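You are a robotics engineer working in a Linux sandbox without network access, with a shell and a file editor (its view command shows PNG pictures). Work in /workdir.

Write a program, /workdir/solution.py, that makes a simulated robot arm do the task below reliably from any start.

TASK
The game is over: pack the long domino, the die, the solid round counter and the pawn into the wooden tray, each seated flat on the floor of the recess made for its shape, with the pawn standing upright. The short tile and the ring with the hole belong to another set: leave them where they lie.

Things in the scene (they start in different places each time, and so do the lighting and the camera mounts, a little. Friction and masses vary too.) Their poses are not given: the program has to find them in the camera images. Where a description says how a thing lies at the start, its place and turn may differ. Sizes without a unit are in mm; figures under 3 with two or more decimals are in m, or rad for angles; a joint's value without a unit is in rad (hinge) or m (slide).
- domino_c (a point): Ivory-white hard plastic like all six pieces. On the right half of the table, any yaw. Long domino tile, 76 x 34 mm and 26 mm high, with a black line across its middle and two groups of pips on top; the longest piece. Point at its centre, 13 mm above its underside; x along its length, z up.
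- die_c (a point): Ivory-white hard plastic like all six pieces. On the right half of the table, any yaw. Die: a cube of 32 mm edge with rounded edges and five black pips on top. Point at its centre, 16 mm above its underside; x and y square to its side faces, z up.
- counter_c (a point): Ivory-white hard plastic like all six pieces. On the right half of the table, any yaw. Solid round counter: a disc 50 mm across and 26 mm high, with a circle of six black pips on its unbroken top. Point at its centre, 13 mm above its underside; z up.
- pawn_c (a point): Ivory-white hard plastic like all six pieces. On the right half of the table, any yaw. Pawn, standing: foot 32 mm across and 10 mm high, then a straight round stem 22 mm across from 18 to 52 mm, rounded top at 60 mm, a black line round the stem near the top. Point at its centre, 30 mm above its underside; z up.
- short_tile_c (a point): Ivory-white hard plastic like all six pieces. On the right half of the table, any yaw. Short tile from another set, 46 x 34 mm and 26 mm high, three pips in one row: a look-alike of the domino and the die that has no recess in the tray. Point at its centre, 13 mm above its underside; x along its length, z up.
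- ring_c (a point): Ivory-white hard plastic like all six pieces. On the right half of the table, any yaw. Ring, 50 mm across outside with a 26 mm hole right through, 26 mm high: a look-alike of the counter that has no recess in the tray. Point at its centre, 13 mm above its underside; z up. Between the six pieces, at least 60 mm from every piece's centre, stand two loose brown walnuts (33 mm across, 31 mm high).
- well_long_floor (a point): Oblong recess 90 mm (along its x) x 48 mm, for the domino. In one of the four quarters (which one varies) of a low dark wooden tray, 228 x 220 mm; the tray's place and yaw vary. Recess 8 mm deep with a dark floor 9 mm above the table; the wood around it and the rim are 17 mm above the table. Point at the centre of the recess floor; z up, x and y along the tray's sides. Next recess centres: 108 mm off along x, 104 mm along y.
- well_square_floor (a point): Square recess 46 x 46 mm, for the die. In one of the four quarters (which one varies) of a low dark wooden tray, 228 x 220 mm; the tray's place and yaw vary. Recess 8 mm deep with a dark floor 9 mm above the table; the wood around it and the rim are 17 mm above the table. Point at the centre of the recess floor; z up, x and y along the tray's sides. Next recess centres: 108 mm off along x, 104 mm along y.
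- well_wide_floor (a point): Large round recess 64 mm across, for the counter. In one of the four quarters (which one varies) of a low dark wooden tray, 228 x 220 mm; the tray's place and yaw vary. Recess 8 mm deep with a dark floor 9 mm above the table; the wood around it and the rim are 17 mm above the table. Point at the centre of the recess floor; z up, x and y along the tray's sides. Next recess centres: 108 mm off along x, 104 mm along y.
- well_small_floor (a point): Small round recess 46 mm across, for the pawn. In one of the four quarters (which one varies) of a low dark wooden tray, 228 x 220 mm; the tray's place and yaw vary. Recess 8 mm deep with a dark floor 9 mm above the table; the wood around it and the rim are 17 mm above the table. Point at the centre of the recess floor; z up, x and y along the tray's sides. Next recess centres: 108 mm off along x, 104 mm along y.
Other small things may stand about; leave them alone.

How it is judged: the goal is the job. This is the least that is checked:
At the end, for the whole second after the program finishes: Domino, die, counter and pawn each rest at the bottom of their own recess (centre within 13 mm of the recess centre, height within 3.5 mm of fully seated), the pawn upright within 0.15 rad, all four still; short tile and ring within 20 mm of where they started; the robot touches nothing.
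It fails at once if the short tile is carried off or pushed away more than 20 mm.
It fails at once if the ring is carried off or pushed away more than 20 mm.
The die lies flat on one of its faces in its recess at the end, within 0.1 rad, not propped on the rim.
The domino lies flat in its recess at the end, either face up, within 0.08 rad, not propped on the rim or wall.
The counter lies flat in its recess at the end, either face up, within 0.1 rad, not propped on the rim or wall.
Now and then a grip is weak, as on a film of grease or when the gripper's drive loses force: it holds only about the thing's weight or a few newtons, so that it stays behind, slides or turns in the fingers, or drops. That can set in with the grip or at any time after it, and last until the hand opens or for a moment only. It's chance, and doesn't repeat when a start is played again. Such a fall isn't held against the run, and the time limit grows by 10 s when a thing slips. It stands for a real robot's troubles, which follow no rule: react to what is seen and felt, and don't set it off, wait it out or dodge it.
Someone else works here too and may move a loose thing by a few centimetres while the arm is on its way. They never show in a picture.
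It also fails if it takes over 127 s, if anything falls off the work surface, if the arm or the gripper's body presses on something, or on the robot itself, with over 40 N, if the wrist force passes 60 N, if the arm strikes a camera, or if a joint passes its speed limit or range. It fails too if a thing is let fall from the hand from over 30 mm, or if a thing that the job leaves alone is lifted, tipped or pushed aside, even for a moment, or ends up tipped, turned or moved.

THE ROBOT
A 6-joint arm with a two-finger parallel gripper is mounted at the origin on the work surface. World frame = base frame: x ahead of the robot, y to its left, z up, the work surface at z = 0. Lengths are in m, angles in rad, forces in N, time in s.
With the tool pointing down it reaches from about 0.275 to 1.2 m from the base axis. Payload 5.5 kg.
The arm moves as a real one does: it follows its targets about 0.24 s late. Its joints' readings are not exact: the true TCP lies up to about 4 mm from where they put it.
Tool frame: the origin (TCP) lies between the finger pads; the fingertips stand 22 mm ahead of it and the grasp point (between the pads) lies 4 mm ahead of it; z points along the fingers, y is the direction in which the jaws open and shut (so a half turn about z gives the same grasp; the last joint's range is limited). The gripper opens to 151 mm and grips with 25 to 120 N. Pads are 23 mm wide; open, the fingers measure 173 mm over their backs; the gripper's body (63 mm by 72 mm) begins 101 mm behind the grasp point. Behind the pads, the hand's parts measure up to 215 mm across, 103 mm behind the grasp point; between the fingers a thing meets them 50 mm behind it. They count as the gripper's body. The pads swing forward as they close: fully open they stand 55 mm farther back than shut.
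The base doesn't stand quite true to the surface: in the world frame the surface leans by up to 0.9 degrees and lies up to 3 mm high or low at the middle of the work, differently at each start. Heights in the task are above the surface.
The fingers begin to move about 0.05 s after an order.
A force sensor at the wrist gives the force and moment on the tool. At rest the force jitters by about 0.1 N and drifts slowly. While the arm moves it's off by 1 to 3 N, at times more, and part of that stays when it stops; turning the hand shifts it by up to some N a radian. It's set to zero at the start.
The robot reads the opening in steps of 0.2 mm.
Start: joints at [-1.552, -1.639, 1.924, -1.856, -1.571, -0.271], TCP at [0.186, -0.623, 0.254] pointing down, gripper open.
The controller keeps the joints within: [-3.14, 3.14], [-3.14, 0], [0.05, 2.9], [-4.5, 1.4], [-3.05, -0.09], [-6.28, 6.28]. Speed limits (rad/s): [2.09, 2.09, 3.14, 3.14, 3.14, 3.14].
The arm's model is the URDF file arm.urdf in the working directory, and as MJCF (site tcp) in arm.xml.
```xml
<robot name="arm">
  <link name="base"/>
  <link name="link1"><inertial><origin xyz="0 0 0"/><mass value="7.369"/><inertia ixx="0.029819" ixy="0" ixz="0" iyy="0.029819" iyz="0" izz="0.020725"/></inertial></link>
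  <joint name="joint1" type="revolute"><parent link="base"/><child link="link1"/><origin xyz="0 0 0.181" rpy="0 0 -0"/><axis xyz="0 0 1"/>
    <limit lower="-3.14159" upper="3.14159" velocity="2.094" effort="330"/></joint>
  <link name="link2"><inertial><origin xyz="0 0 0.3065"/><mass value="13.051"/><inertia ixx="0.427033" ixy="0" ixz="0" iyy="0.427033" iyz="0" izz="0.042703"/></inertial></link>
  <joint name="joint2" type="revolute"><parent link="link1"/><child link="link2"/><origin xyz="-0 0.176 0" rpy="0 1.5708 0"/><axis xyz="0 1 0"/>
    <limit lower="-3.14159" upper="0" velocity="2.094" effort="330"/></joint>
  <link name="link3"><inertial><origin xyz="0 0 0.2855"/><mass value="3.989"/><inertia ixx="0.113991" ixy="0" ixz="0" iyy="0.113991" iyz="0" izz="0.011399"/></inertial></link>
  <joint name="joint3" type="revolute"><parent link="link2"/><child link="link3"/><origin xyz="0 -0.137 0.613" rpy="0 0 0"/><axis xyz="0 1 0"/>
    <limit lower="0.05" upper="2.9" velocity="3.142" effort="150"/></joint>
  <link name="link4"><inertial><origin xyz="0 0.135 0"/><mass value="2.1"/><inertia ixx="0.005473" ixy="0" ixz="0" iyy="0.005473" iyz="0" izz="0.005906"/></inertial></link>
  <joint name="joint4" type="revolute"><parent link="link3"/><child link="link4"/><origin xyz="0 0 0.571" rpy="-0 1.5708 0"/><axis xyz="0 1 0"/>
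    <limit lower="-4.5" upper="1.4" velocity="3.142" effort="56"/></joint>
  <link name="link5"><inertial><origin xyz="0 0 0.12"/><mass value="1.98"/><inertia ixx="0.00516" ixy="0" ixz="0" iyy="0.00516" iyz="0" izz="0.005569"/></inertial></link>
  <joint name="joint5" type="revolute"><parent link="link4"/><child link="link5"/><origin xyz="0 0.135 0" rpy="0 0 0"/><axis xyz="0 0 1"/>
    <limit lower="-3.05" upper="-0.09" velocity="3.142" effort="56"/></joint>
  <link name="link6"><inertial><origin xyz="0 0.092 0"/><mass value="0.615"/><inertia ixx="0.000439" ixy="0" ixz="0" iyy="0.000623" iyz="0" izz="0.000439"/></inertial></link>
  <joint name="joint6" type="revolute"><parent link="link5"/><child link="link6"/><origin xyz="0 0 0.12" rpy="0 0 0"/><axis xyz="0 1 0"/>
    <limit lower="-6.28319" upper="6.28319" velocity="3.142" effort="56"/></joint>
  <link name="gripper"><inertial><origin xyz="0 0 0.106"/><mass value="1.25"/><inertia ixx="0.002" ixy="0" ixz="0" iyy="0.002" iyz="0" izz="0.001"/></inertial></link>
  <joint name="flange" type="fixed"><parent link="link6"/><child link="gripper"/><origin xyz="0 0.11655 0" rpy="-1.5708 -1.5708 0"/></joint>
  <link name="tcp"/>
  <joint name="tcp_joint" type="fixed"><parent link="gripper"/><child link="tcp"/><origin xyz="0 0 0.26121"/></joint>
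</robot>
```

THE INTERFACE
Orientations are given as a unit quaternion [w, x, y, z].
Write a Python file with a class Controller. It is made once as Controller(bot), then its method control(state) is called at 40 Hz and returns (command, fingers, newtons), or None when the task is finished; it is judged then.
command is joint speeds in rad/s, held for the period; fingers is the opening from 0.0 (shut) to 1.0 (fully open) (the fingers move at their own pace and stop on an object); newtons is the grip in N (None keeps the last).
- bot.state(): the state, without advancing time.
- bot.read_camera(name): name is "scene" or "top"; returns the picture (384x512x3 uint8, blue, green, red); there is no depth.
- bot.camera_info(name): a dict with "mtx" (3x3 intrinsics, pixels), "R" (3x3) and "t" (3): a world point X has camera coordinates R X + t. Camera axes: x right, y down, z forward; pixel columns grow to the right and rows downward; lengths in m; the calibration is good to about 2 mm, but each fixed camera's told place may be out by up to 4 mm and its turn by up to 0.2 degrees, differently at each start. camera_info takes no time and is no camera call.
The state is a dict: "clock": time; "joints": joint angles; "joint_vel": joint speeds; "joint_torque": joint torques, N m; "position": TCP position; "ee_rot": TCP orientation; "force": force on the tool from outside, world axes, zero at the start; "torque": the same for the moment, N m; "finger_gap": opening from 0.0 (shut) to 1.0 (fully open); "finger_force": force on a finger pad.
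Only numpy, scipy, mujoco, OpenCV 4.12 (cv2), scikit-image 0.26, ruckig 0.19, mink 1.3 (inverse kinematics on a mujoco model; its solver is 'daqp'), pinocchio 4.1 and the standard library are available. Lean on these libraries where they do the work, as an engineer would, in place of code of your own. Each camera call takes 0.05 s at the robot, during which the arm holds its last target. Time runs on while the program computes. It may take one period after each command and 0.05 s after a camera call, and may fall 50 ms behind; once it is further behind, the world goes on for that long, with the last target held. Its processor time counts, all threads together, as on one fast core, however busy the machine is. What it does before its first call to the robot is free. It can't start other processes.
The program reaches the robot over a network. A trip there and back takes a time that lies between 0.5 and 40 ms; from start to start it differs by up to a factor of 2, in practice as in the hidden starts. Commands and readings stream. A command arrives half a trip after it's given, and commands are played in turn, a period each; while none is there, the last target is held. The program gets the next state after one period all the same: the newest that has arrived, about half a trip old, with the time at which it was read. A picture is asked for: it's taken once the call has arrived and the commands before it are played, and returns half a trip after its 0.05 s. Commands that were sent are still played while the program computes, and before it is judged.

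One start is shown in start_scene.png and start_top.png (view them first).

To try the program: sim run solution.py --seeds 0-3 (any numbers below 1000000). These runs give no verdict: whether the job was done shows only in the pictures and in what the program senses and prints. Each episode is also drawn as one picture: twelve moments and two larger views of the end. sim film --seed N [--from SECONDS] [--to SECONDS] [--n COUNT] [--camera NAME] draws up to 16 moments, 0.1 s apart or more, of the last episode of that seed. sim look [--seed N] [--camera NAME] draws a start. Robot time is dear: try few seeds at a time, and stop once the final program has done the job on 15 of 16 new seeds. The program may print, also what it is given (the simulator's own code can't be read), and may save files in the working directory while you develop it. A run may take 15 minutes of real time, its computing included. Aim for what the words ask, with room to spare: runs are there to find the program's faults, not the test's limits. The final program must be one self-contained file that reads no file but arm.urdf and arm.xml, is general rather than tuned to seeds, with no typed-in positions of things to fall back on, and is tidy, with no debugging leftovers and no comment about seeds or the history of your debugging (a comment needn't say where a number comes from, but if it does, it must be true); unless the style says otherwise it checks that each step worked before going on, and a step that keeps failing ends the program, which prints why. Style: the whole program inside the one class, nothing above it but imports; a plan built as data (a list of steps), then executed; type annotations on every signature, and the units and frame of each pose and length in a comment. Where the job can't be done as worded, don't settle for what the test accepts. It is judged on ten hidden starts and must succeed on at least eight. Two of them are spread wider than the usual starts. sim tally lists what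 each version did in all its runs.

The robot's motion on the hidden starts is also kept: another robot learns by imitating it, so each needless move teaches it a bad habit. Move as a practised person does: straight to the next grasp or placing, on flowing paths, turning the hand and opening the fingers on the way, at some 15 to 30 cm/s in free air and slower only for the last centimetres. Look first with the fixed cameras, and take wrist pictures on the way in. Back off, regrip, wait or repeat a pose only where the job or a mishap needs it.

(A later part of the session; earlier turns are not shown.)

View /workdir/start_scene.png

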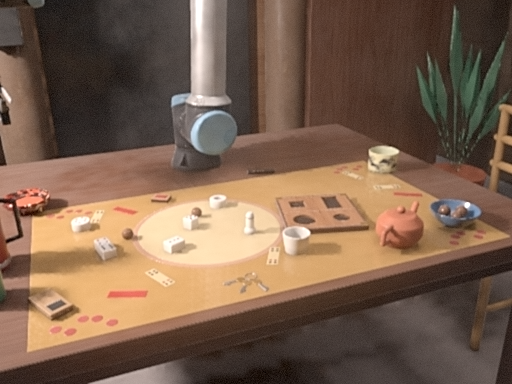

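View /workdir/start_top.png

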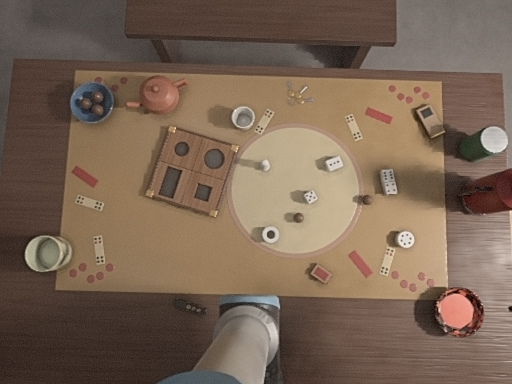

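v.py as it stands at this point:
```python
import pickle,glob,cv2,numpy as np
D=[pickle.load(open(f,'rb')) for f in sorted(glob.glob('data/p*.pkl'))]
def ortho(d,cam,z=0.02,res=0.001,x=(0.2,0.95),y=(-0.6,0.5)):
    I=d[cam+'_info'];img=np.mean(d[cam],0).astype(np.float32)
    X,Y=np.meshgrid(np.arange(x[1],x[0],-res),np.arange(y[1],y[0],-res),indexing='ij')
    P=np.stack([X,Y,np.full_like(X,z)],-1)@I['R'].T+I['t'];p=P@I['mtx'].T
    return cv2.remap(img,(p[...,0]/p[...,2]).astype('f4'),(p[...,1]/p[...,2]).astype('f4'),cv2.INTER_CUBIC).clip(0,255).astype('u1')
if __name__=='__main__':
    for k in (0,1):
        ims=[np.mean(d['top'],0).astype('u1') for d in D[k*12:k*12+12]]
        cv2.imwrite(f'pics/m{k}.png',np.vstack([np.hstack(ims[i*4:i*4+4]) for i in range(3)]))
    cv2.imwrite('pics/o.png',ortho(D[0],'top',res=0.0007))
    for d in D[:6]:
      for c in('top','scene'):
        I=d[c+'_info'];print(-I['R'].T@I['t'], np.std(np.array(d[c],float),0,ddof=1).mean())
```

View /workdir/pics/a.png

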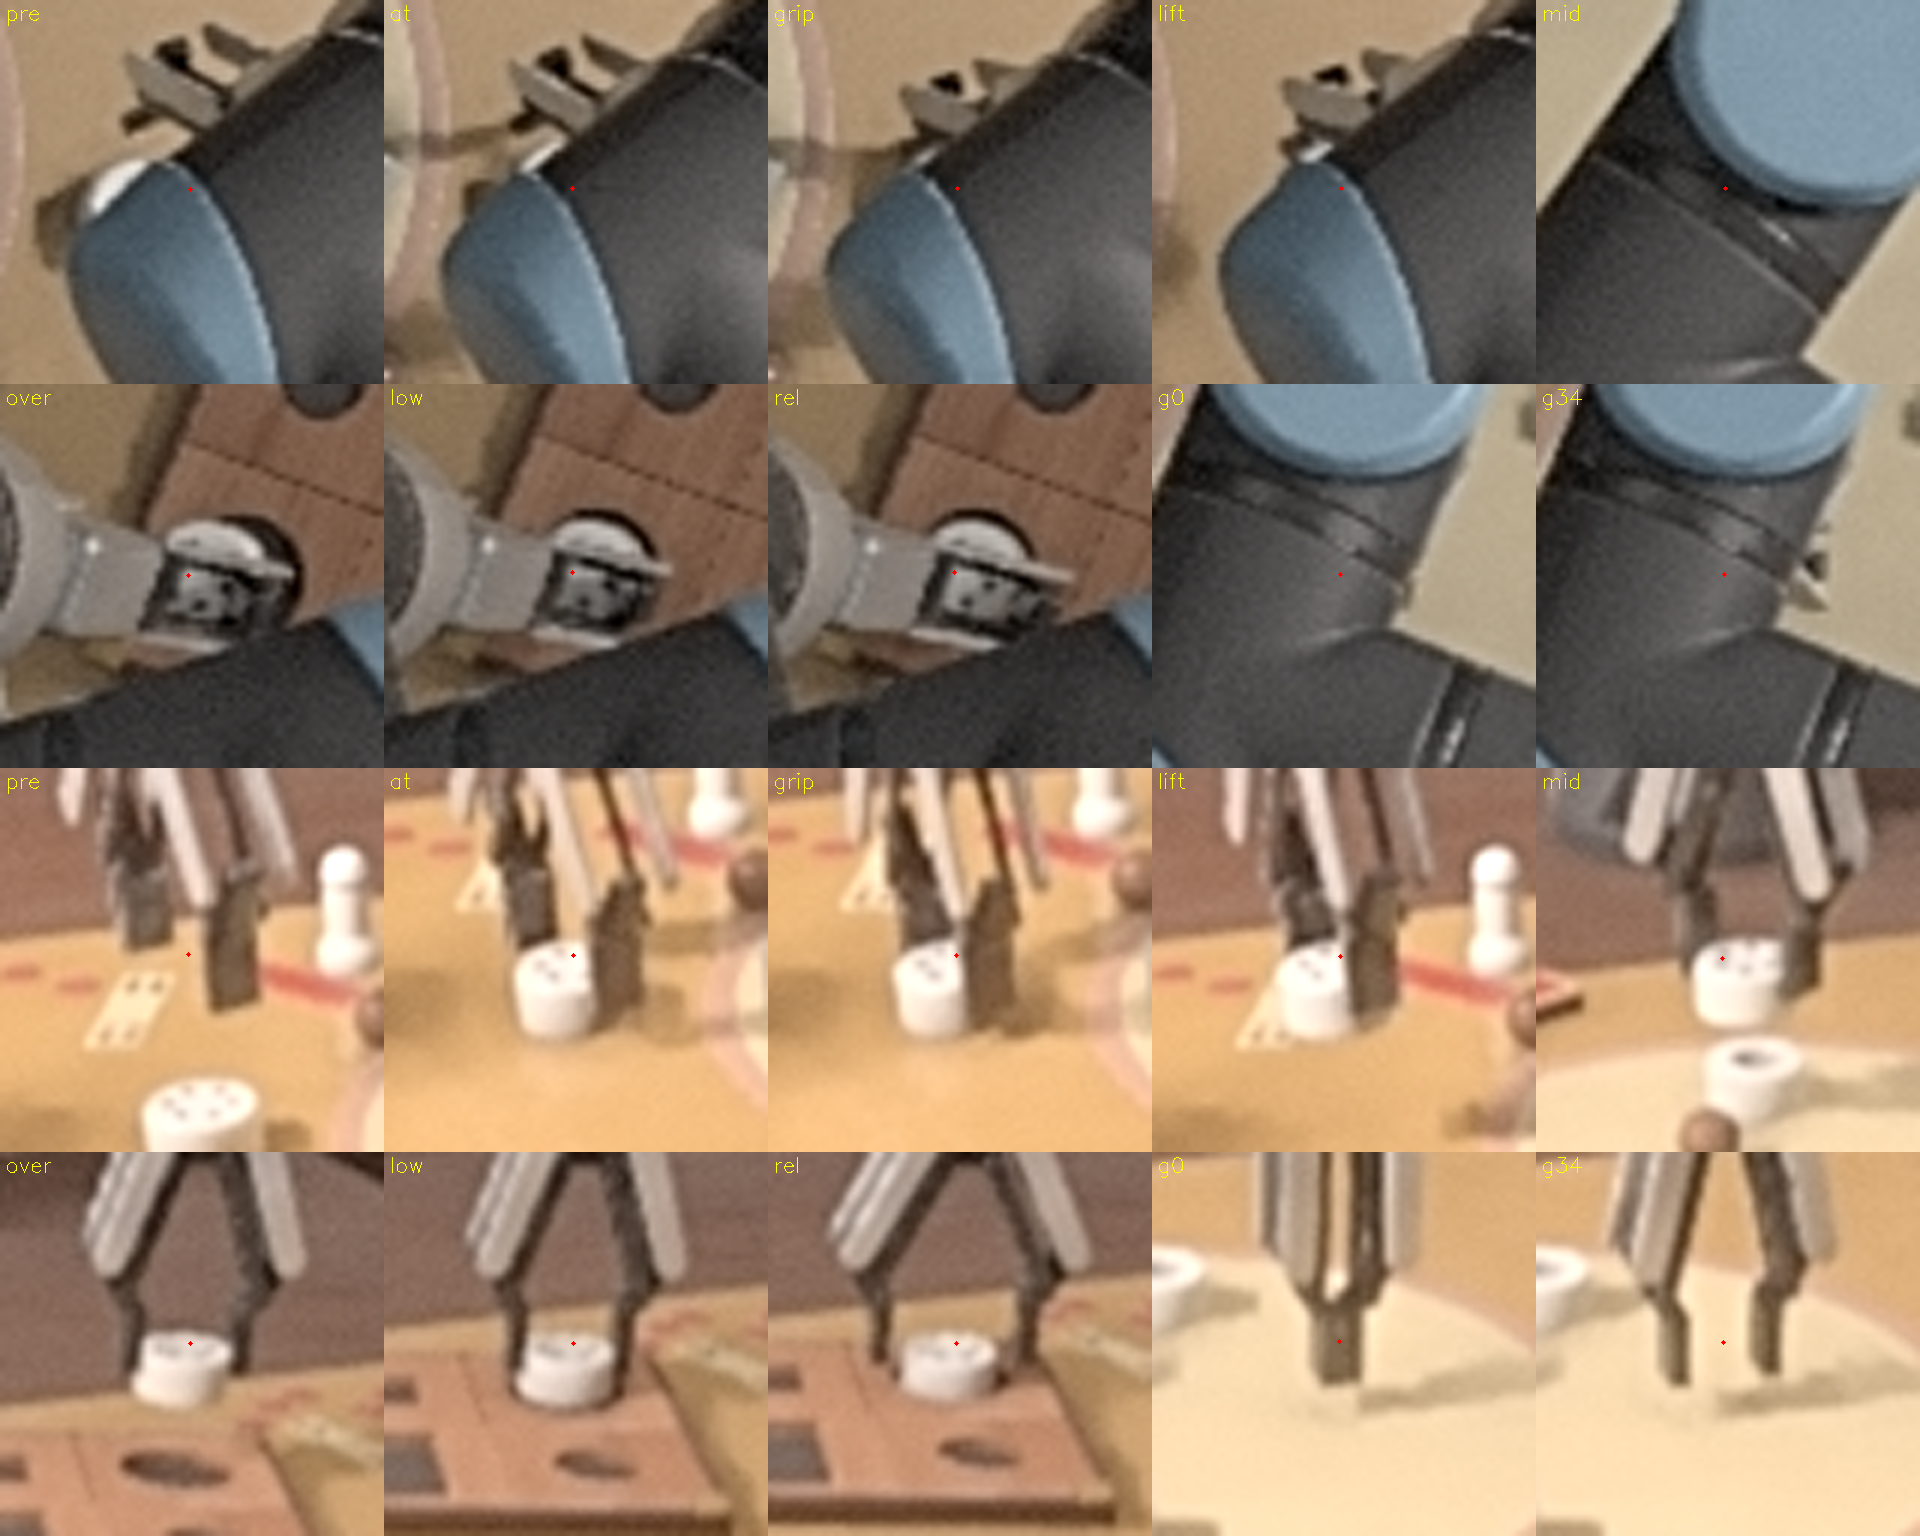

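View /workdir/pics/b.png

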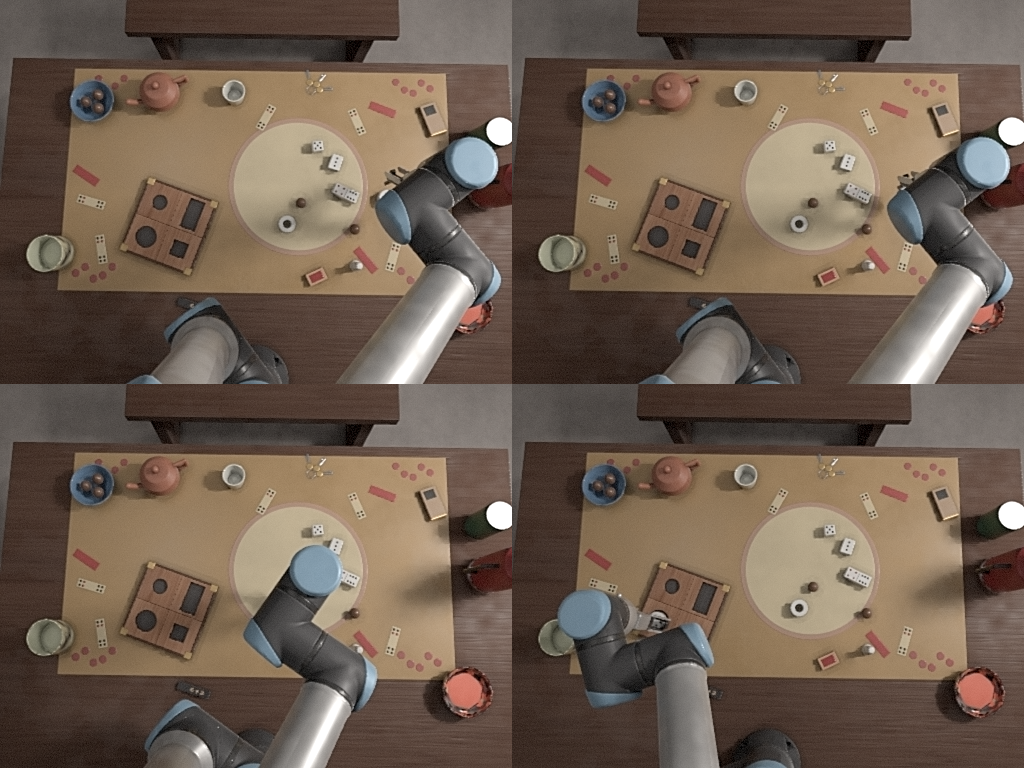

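```bash
cd /workdir; cat > v3.py <<'E'
from v import *
rows=[]
for k in (1,15,17,22):
    d=D[k];r=[]
    for cam,(x0,y0,w,h) in (('top',(260,120,190,170)),('scene',(40,140,280,170))):
        im=d[cam][0][y0:y0+h,x0:x0+w].astype('f4');B,G,R=cv2.split(im)
        c=B/np.maximum(np.maximum(R,G),20)
        r+=[im.astype('u1'),cv2.applyColorMap((np.clip((c-.5)*2,0,1)*255).astype('u1'),cv2.COLORMAP_TURBO)]
    rows.append(np.hstack(r))
cv2.imwrite('pics/a.png',cv2.resize(np.vstack(rows),None,fx=2.15,fy=2.15,interpolation=cv2.INTER_NEAREST))
np.set_printoptions(linewidth=250)
im=np.mean(D[0]['top'],0)
print(im[198,375:400].round().T); print(im[224,276:298].round().T)
E=pickle.load(open('data/e1.pkl','rb'));L=E['log']
t=np.array([l[0]['clock'] for l in L]);c=np.array([l[1][2] for l in L]);z=np.array([l[0]['position'][2] for l in L])
from scipy import signal,optimize
tt=np.arange(15.7,17.2,0.001);m=(t>15.7)&(t<17.2)
def f(p):
    u=np.interp(tt-p[0],t,c)-c[m][0]
    for tau in p[1:]: u=signal.lfilter([.001/tau],[1,.001/tau-1],u)
    return (np.interp(t[m],tt,u)+c[m][0]-z[m])*1e3
r=optimize.least_squares(f,[.03,.1,.11,.02],bounds=([0,.002,.002,.002],1));print(r.x,np.abs(r.fun).max())
print([(p['st']['clock'],p['st2']['clock']) for p in E['pics']])
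E
python v3.py
```

View /workdir/pics/a.png

```text
[[ 38.  47.  72.  91. 144. 197. 199. 195. 192. 193. 191. 189. 188. 187. 187. 182. 144.  93. 157. 196. 187.  93.  83.  92.  95.]
 [ 52.  59.  82.  99. 151. 203. 204. 200. 197. 198. 196. 194. 193. 192. 192. 187. 149.  98. 164. 205. 200. 111. 104. 116. 121.]
 [ 64.  69.  91. 106. 157. 208. 208. 204. 201. 202. 200. 197. 197. 196. 196. 190. 152. 102. 170. 213. 212. 126. 123. 137. 143.]]
[[ 75.  67. 114. 176. 194. 199. 187.  73.  28.  39.  34.  35.  33.  22.  52. 130. 183. 187. 187. 176. 122. 122.]
 [ 90.  80. 124. 184. 200. 205. 194.  80.  37.  48.  44.  45.  43.  31.  60. 137. 190. 194. 198. 190. 141. 144.]
 [ 98.  87. 130. 189. 204. 209. 198.  85.  42.  54.  50.  51.  48.  36.  64. 141. 194. 200. 204. 198. 151. 156.]]
[0.07148935 0.06226478 0.12351913 0.002     ] 0.12292291261765953
[(0.0, 0.1), (3.275, 3.3833), (4.5833, 4.6833), (5.8833, 5.9833), (7.1833, 7.2917), (9.2417, 9.3417), (11.8667, 11.9667), (13.1667, 13.2667), (15.6667, 15.775), (23.225, 23.325), (28.25, 28.35), (33.525, 33.6333), (39.0083, 39.1083), (44.5833, 44.6833)]
```

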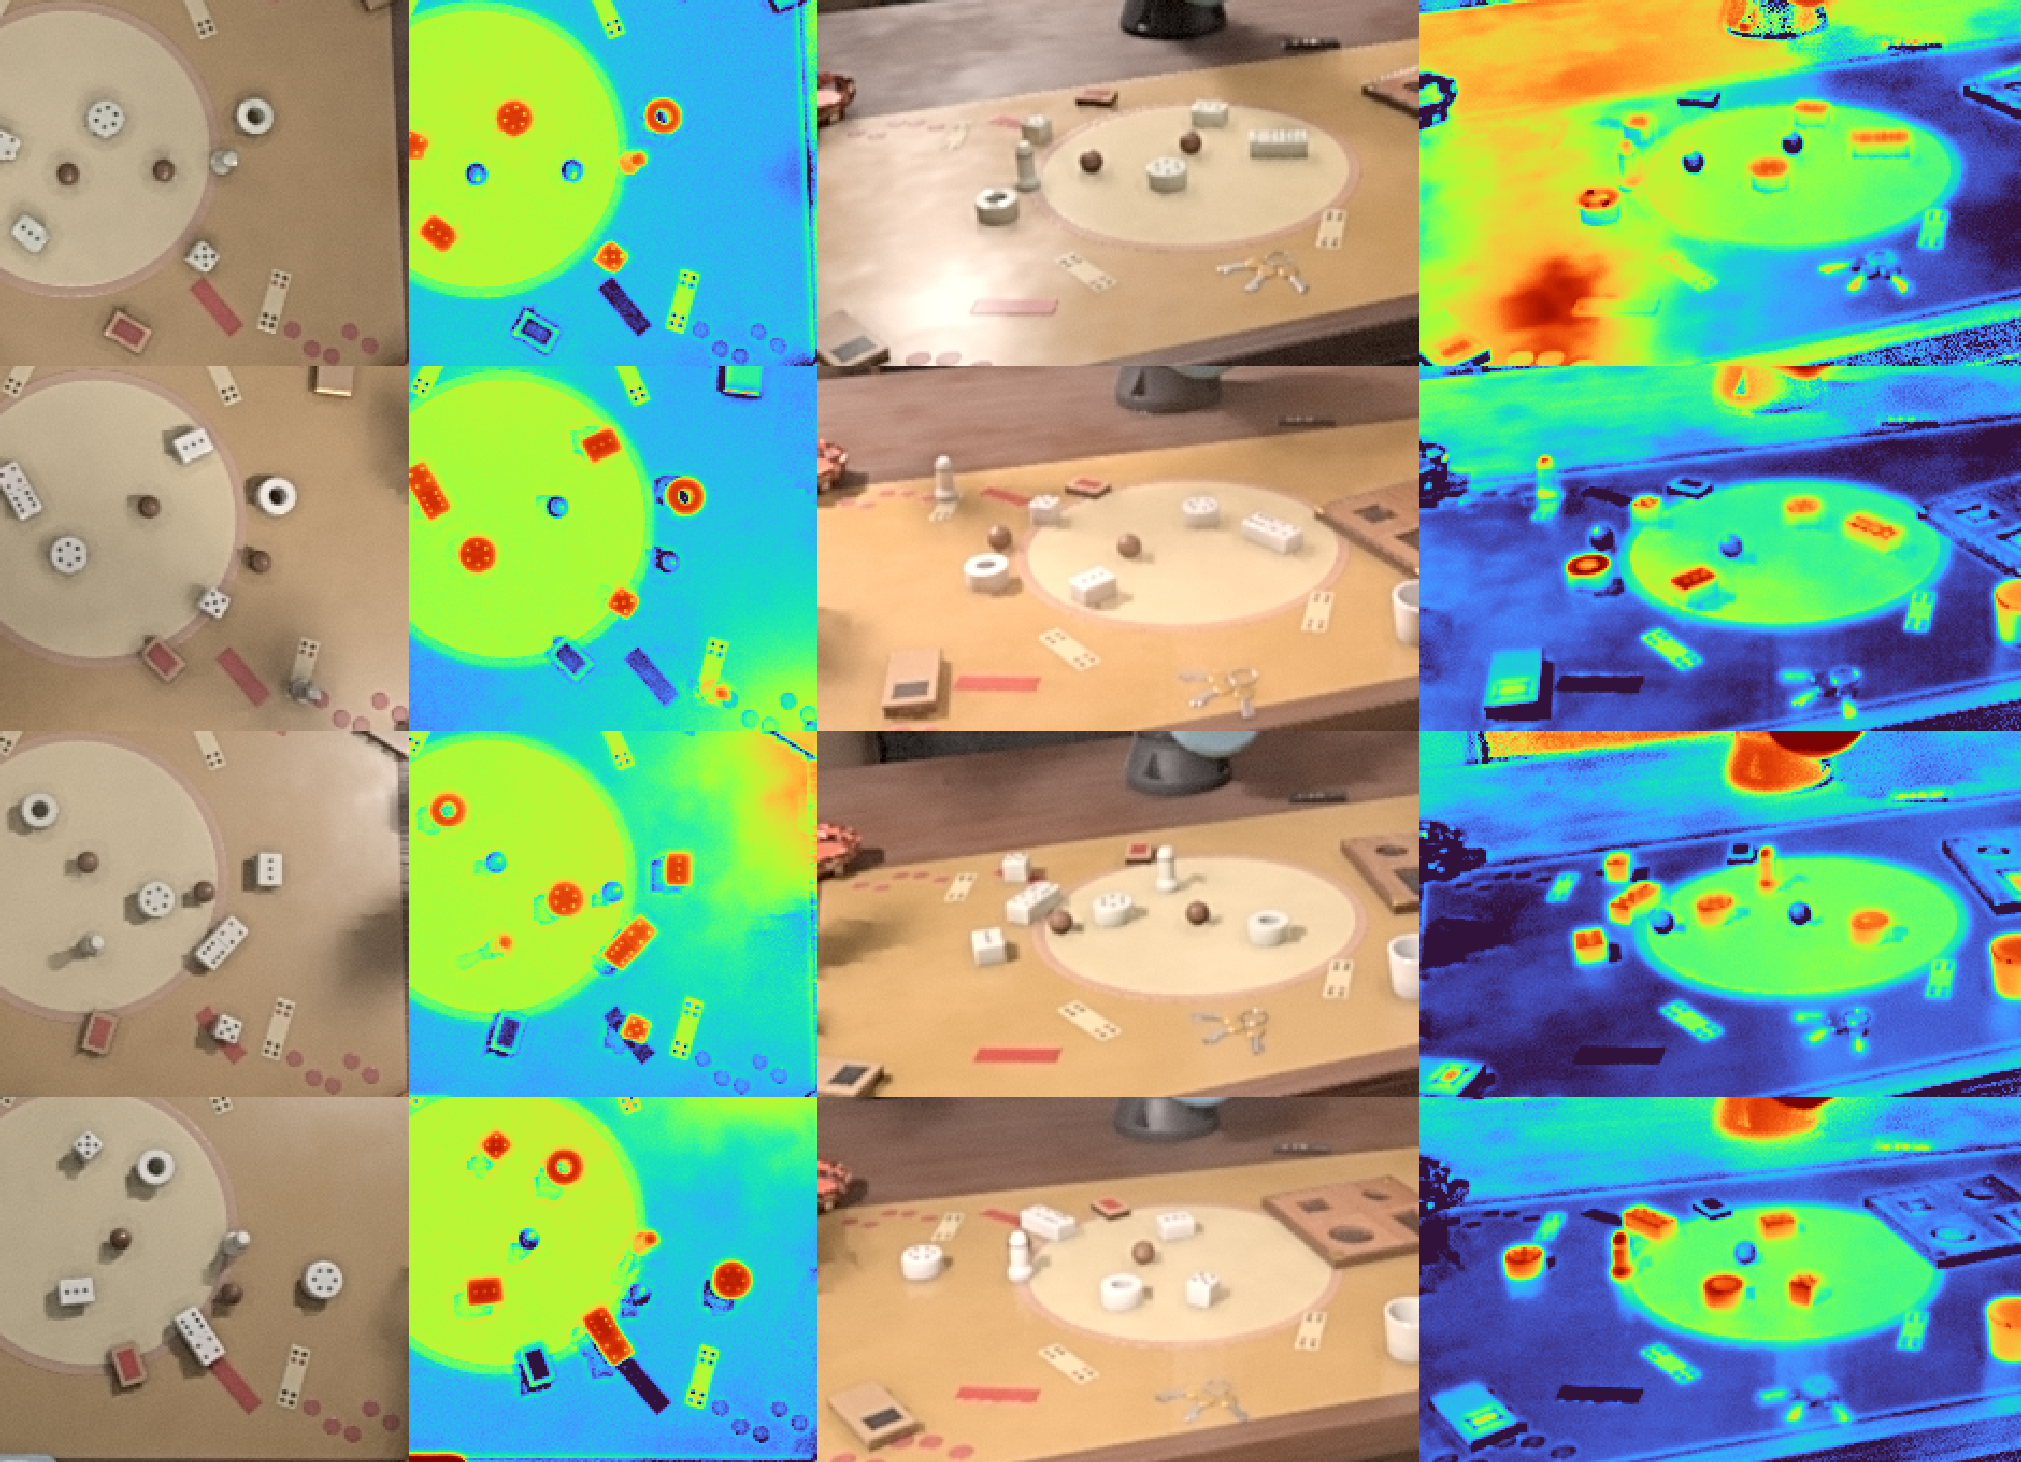

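```bash
cd /workdir; cat > v4.py <<'E'
from v import *
import time
from scipy.spatial.transform import Rotation as Ro
from scipy.optimize import least_squares
cv2.setNumThreads(1)
def P(I): return I['mtx']@np.c_[I['R'],I['t']]
def proj(M,X): u=X@M[:,:3].T+M[:,3]; return u[...,:2]/u[...,2:]
def back(M,uv,pl,h=0):
    H=M@np.array([[1,0,0],[0,1,0],[pl[0],pl[1],pl[2]+h],[0,0,1]]); p=np.c_[uv,np.ones(len(uv))]@np.linalg.inv(H).T; p=p[:,:2]/p[:,2:]
    return np.c_[p,p@pl[:2]+pl[2]+h]
out=[]
for k,d in enumerate(D):
    t0=time.time()
    Mt,Ms=P(d['top_info']),P(d['scene_info'])
    top,sc=[np.mean(d[c][:2],0).astype('f4') for c in('top','scene')]
    H=Ms[:,[0,1,3]]@np.linalg.inv(Mt[:,[0,1,3]])
    S=np.array([[1,0,0],[0,3,1],[0,0,1.]])
    w=cv2.resize(cv2.warpPerspective(top[...,1],S@H,(512,384*3)),(512,384),interpolation=cv2.INTER_AREA)
    def band(g): g=np.log(g+10); return cv2.GaussianBlur(g,(0,0),.7)-cv2.GaussianBlur(g,(0,0),3)
    a,b=band(w),band(sc[...,1])
    mask=np.zeros((384,512),'u1');cv2.fillConvexPoly(mask,proj(Ms,np.array([[.22,-.6,0],[.92,-.6,0],[.92,.58,0],[.22,.58,0]])).astype('i4'),1);mask[:,:18]=0;mask[:,-18:]=0
    pts=cv2.goodFeaturesToTrack(a,400,.003,5,mask=mask,blockSize=5)[:,0].astype(int)
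    A=[];B=[]
    for u,v in pts:
        r=cv2.matchTemplate(b[v-12:v+13,u-14:u+15],a[v-5:v+6,u-8:u+9],cv2.TM_CCOEFF_NORMED)
        _,m,_,(i,j)=cv2.minMaxLoc(r)
        if m>.8 and 0<i<12 and 0<j<14:
            f=lambda x:.5*(x[0]-x[2])/(x[0]-2*x[1]+x[2])
            A.append((u,v));B.append((u+i-6+f(r[j,i-1:i+2]),v+j-7+f(r[j-1:j+2,i])))
    A=np.array(A,float);B=np.array(B);T=proj(Mt,back(Ms,A,np.zeros(3)))
    sd=np.r_[[.002]*3,[.0016]*3,[.002]*3,[.0016]*3,.008,.008,.002]
    def model(x):
        x=x*sd;Ms_=[]
        for I,e in((d['top_info'],x[:6]),(d['scene_info'],x[6:12])):
            R=Ro.from_rotvec(e[3:]).as_matrix()@I['R'];c=-I['R'].T@I['t']+e[:3];Ms_.append(I['mtx']@np.c_[R,-R@c])
        return Ms_[0],Ms_[1],np.r_[x[12:14],x[14]-x[12]*.5]
    def err(x):
        a,b,pl=model(x);return proj(b,back(a,T,pl))-B
    e0=err(np.zeros(15));J=np.stack([err(np.eye(15)[i])-e0 for i in range(15)],-1).reshape(-1,15)
    x=np.zeros(15);wt=np.ones(len(A))
    for s in np.geomspace(3,.4,14):
        W=np.repeat(wt,2)/.5**2;x=np.linalg.solve(J.T@(J*W[:,None])+np.eye(15),-J.T@(W*e0.ravel()));e=e0+(J@x).reshape(-1,2);wt=1/(1+(e**2).sum(1)/s**2)**2
    inl=np.linalg.norm(e,axis=1)<.7
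    print(k,len(pts),len(A),inl.sum(),e[inl].std(0).round(2),'tilt deg',np.degrees(model(x)[2][:2]).round(2),'h',(x[14]*2).round(1),x[:12].round(1),round(time.time()-t0,3))
    im=cv2.resize(sc[130:360].astype('u1'),None,fx=2,fy=2)
    for p,ee,i in zip(B,e,inl):
        p=(p-[0,130])*2;cv2.line(im,tuple(p.astype(int)),tuple((p+ee*20*(1 if i else .2)).astype(int)),(255,0,0) if i else(0,0,255));cv2.circle(im,tuple(p.astype(int)),2,(255,0,0) if i else(0,0,255))
    out.append(im)
cv2.imwrite('pics/a.png',np.vstack([np.hstack(out[i:i+2]) for i in(0,2,14)]))
E
python v4.py
```

View /workdir/pics/a.png

```text
0 233 86 58 [0.21 0.3 ] tilt deg [0.01 0.66] h 1.9 [-0.4 -0.   0.   0.3  0.2 -0.2  0.4  0.  -1.   1.3  0.2 -0.4] 0.06
1 194 46 20 [0.2  0.24] tilt deg [-0.62 -0.01] h -1.7 [ 0.4 -0.5  0.5 -0.5 -0.5 -0.1 -0.4  0.5  0.3 -0.4 -0.3  0.1] 0.044
2 232 75 35 [0.25 0.24] tilt deg [0.19 0.74] h 1.6 [-0.4  0.1 -0.3  0.4  0.   0.1  0.4 -0.1 -0.5  0.7  0.  -0.2] 0.045
3 194 74 30 [0.22 0.29] tilt deg [-0.14  0.72] h -0.2 [ 0.2 -0.1  0.4 -0.1 -0.2  0.7 -0.2  0.1 -0.3  0.3 -0.7 -0.3] 0.039
4 214 85 53 [0.27 0.35] tilt deg [-0.43 -0.07] h 1.5 [ 0.1  0.1  0.9 -0.2 -0.1  0.3 -0.1 -0.1 -1.6  1.8 -0.2  0.2] 0.042
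5 226 84 51 [0.23 0.32] tilt deg [0.73 0.22] h -0.3 [-0.1  0.2 -0.6  0.4  0.4  0.1  0.1 -0.2  0.8 -0.7  0.2 -0.3] 0.044
6 227 67 36 [0.23 0.28] tilt deg [-0.5   0.21] h 1.1 [-0.4 -0.5  0.   0.3 -0.3 -0.4  0.4  0.5 -0.5  0.9 -0.2 -0. ] 0.041
7 191 62 38 [0.26 0.29] tilt deg [0.34 0.69] h 1.4 [-0.2  0.3  0.1  0.   0.2 -0.5  0.2 -0.3 -0.8  0.9  0.9 -0.1] 0.037
8 217 78 49 [0.24 0.3 ] tilt deg [-0.34 -0.1 ] h -1.1 [ 0.1  0.3 -0.4 -0.1  0.2  0.1 -0.1 -0.3  1.  -1.   0.2  0.2] 0.041
9 213 89 37 [0.25 0.25] tilt deg [-0.43 -0.07] h 1.0 [-0.5 -0.2 -0.4  0.6  0.  -0.1  0.5  0.2 -0.1  0.6 -0.3 -0. ] 0.041
10 213 93 51 [0.24 0.3 ] tilt deg [-0.6   0.46] h 0.0 [ 0.3  0.2  0.5 -0.6 -0.  -0.6 -0.3 -0.2 -0.5  0.4  0.9  0.2] 0.042
11 229 88 48 [0.27 0.24] tilt deg [ 0.2  -0.23] h -1.5 [ 0.5 -0.7  0.8 -0.4 -0.5  0.5 -0.5  0.7 -0.1 -0.2 -1.1 -0.2] 0.044
12 194 66 25 [0.2  0.28] tilt deg [ 0.54 -0.32] h -0.3 [-0.2 -0.3 -0.5  0.1 -0.5 -0.3  0.2  0.3  0.7 -1.1 -0.2  0.3] 0.037
13 203 73 40 [0.2  0.23] tilt deg [-0.36  0.11] h 0.7 [-0.6 -0.2 -0.8  0.7 -0.2  0.2  0.6  0.2  0.4 -0.  -0.7 -0. ] 0.04
14 217 83 42 [0.27 0.31] tilt deg [0.   0.69] h -0.5 [-0.   0.2 -0.4  0.4  0.4 -0.6  0.  -0.2  0.7 -0.2  0.8 -0.3] 0.043
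15 189 68 33 [0.3  0.25] tilt deg [ 0.39 -0.04] h 0.9 [-0.4 -0.2 -0.3  0.4 -0.2 -0.6  0.4  0.2 -0.2  0.2  0.3  0.2] 0.036
16 196 70 34 [0.23 0.31] tilt deg [-0.17 -0.24] h -0.4 [ 0.3  0.9 -0.2 -0.1  1.1  0.4 -0.3 -0.9  0.4 -0.2  0.7 -0.2] 0.041
17 222 79 44 [0.27 0.31] tilt deg [0.12 0.64] h -0.8 [ 0.3 -0.2  0.4 -0.4 -0.3  0.1 -0.3  0.2 -0.  -0.2 -0.1 -0.2] 0.041
18 210 89 47 [0.25 0.26] tilt deg [0.76 0.33] h 0.2 [-0.   0.3 -0.1 -0.1  0.2  0.1  0.  -0.3  0.  -0.4  0.3 -0.2] 0.042
19 183 66 35 [0.28 0.3 ] tilt deg [0.42 0.45] h 1.2 [-0.3 -0.6  0.2  0.2 -0.9 -0.7  0.3  0.6 -0.8  0.6 -0.   0.3] 0.039
20 207 72 39 [0.26 0.34] tilt deg [ 0.52 -0.5 ] h 0.6 [-0.4  0.3 -0.9  0.4  0.2 -1.   0.4 -0.3  0.6 -0.8  1.1  0.5] 0.041
21 200 78 40 [0.27 0.31] tilt deg [-0.56 -0.22] h 1.9 [-0.9 -0.3 -0.9  0.8 -0.3  0.   0.9  0.3 -0.1  0.5 -0.7  0.1] 0.041
22 217 58 33 [0.29 0.27] tilt deg [-0.4  -0.19] h 0.1 [ 0.1  0.4 -0.  -0.   0.3  0.6 -0.1 -0.4 -0.   0.2 -0.1  0.1] 0.042
23 210 73 43 [0.27 0.29] tilt deg [ 0.44 -0.32] h 1.1 [-0.2  0.4 -0.2  0.3  0.3  0.6  0.2 -0.4 -0.3  0.3 -0.3 -0. ] 0.043
```

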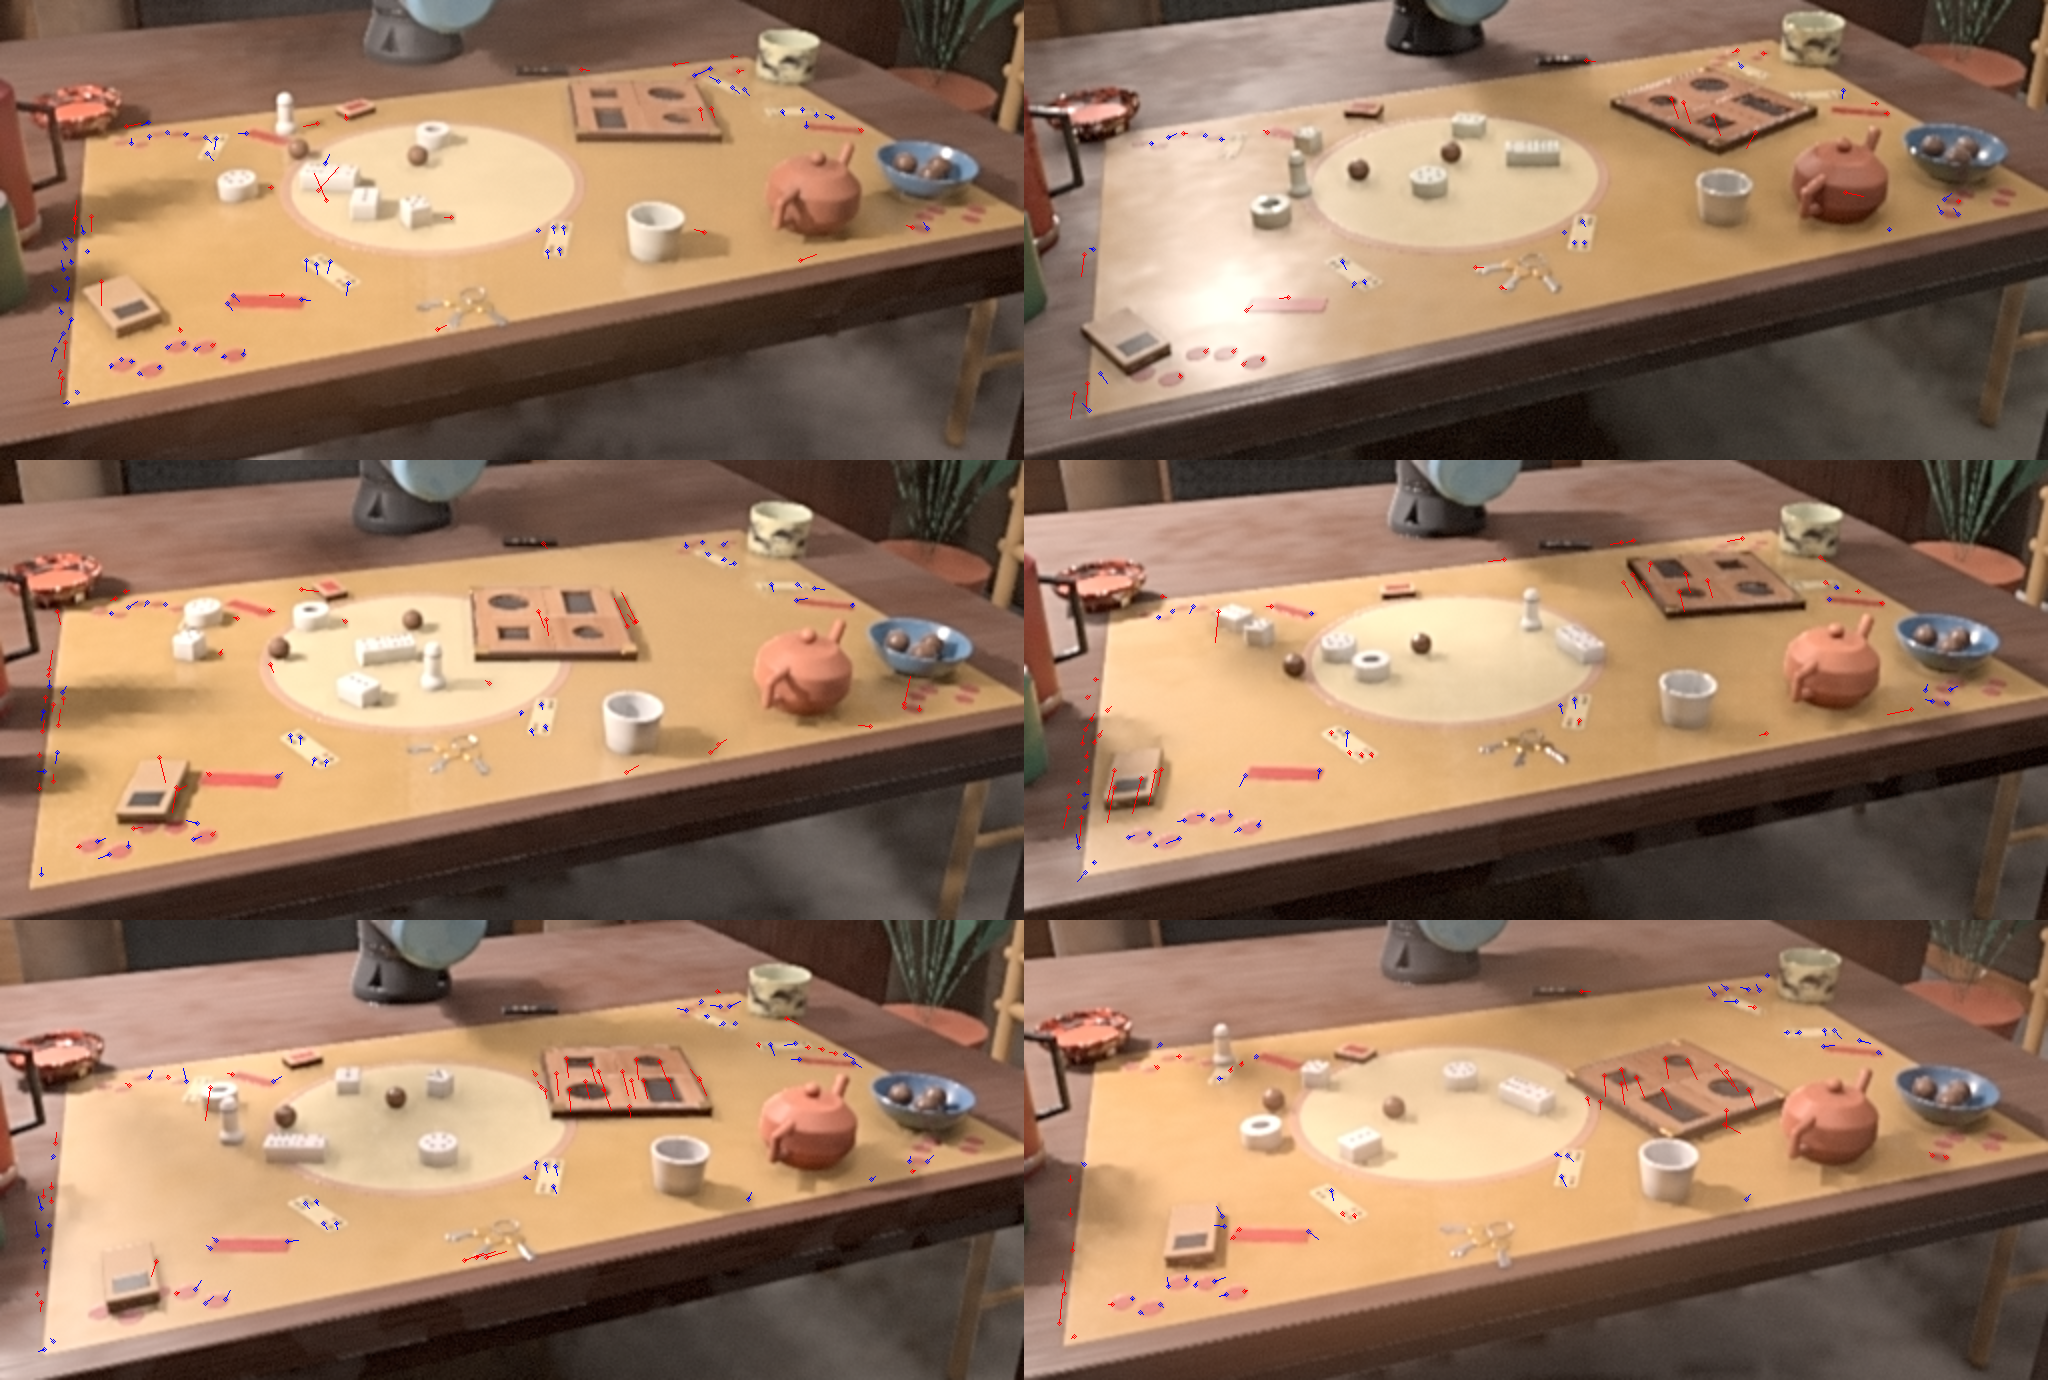

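```bash
cd /workdir; python - <<'E'
s=open('v4.py').read()
s=s.replace("    sd=np.r_[[.002]*3,[.0016]*3,[.002]*3,[.0016]*3,.008,.008,.002]","    sd=np.r_[[.002]*3,[.0016]*3,[.002]*3,[.0016]*3,.008,.008,.002,.05,.05]")
s=s.replace("return proj(b,back(a,T,pl))-B","return proj(b,back(a,und(T,d['top_info']['mtx'],x[15]*.05),pl))-und(B,d['scene_info']['mtx'],x[16]*.05)")
s=s.replace("out=[]","out=[]\ndef und(u,K,k):\n    n=(u-K[:2,2])/K[0,0];return K[:2,2]+K[0,0]*n*(1-k*(n**2).sum(1,keepdims=True))\n")
s=s.replace("zeros(15)","zeros(17)").replace("eye(15)","eye(17)").replace("range(15)","range(17)").replace("-1,15","-1,17").replace("x[:12].round(1)","(x[15:]*.05).round(3),(.05*np.sqrt(np.diag(np.linalg.inv(J.T@(J*W[:,None])+np.eye(17))))[15:]).round(3)")
open('v5.py','w').write(s)
E
python v5.py
cat > v6.py <<'E'
from v import *
from scipy.optimize import least_squares
from scipy.ndimage import map_coordinates as mc
# straightness of long mat edges
for cam in('top','scene'):
 for d in D[:8]:
  I=d[cam+'_info'];K=I['mtx'];M=K@np.c_[I['R'],I['t']];g=cv2.GaussianBlur(np.mean(d[cam],0)[...,1],(0,0),.8);o=[]
  for x in(.91,.24):
    ys=np.linspace(-.53,.53,150);u=np.c_[np.full(150,x),ys,np.zeros(150),np.ones(150)]@M.T;u=u[:,:2]/u[:,2:]
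    off=np.arange(-5,5,.1);pr=np.array([mc(g,[v+off,np.full_like(off,uu)],order=3,prefilter=False) for uu,v in u]);gr=np.gradient(pr,axis=1)*(1 if (x>.5)==(cam=='top') else -1)
    p=np.c_[u[:,0],u[:,1]+off[gr.argmax(1)]];n=(p-K[:2,2])/K[0,0]
    def f(z):
        m=n*(1-z[2]*(n**2).sum(1,keepdims=True));return (m[:,1]-z[0]*m[:,0]-z[1])*K[0,0]
    r=least_squares(f,[*np.polyfit(n[:,0],n[:,1],1),0],loss='cauchy',f_scale=.3);o+=[round(r.x[2],3),round(np.median(abs(r.fun)),2)]
  print(cam,*o)
E
python v6.py
```

```text
0 233 86 58 [0.21 0.3 ] tilt deg [0.   0.66] h 1.9 [0.001 0.001] [0.017 0.022] 0.051
1 194 46 19 [0.22 0.19] tilt deg [-0.63 -0.01] h -1.5 [-0.015 -0.003] [0.025 0.032] 0.042
2 232 75 36 [0.25 0.26] tilt deg [0.18 0.74] h 1.7 [0.004 0.01 ] [0.019 0.026] 0.044
3 194 74 38 [0.23 0.32] tilt deg [-0.13  0.74] h -0.0 [0.019 0.043] [0.021 0.025] 0.041
4 214 85 60 [0.26 0.32] tilt deg [-0.47 -0.06] h 1.9 [0.008 0.039] [0.018 0.022] 0.044
5 226 84 47 [0.21 0.3 ] tilt deg [0.71 0.26] h -0.4 [0.022 0.019] [0.016 0.022] 0.046
6 227 67 36 [0.23 0.29] tilt deg [-0.5   0.21] h 1.1 [-0.01  -0.011] [0.021 0.026] 0.042
7 191 62 37 [0.27 0.26] tilt deg [0.34 0.67] h 1.4 [-0.006 -0.001] [0.017 0.027] 0.039
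8 217 78 47 [0.2  0.28] tilt deg [-0.36 -0.09] h -1.2 [0.023 0.027] [0.016 0.021] 0.044
9 213 89 37 [0.23 0.24] tilt deg [-0.43 -0.06] h 0.9 [0.019 0.014] [0.02  0.025] 0.044
10 213 93 50 [0.23 0.28] tilt deg [-0.59  0.45] h 0.1 [-0.007  0.005] [0.015 0.019] 0.044
11 229 88 47 [0.26 0.21] tilt deg [ 0.16 -0.22] h -1.3 [0.012 0.025] [0.016 0.021] 0.047
12 194 66 26 [0.2  0.31] tilt deg [ 0.53 -0.31] h -0.4 [0.005 0.002] [0.023 0.035] 0.04
13 203 73 40 [0.2  0.23] tilt deg [-0.39  0.12] h 0.8 [0.01 0.01] [0.017 0.022] 0.041
14 217 83 42 [0.25 0.31] tilt deg [0.  0.7] h -0.6 [ 0.001 -0.01 ] [0.019 0.023] 0.045
15 189 68 34 [0.3  0.26] tilt deg [ 0.39 -0.04] h 0.9 [ 0.001 -0.005] [0.019 0.028] 0.039
16 196 70 35 [0.23 0.3 ] tilt deg [-0.17 -0.22] h -0.3 [0.015 0.027] [0.02  0.028] 0.043
17 222 79 45 [0.26 0.29] tilt deg [0.14 0.65] h -0.5 [-0.005  0.019] [0.021 0.028] 0.042
18 210 89 50 [0.25 0.29] tilt deg [0.74 0.34] h 0.2 [0.012 0.022] [0.016 0.023] 0.044
19 183 66 35 [0.31 0.26] tilt deg [0.43 0.43] h 1.4 [-0.006  0.008] [0.019 0.026] 0.04
20 207 72 38 [0.26 0.35] tilt deg [ 0.53 -0.5 ] h 0.5 [ 0.005 -0.001] [0.024 0.03 ] 0.042
21 200 78 42 [0.3 0.3] tilt deg [-0.58 -0.19] h 1.7 [0.024 0.023] [0.02  0.026] 0.042
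22 217 58 33 [0.27 0.27] tilt deg [-0.4  -0.18] h 0.2 [0.007 0.017] [0.024 0.031] 0.044
23 210 73 43 [0.27 0.27] tilt deg [ 0.43 -0.29] h 1.2 [0.012 0.021] [0.02  0.025] 0.043
top -0.001 0.07 -0.001 0.08
top 0.001 0.06 -0.0 0.16
top -0.004 0.07 -0.016 0.09
top 0.003 0.03 -0.008 0.1
top 0.001 0.06 -0.006 0.1
top 0.002 0.04 -0.005 0.08
top -0.008 0.09 0.001 0.09
top -0.002 0.07 -0.002 0.08
scene -0.003 0.06 -0.003 0.09
scene -0.0 0.0 -0.136 0.15
scene -0.003 0.04 -0.032 0.11
scene -0.022 0.06 0.004 0.1
scene -0.001 0.04 0.016 0.08
scene -0.001 0.05 0.044 0.09
scene 0.001 0.05 -0.016 0.08
scene -0.007 0.05 -0.032 0.07
```

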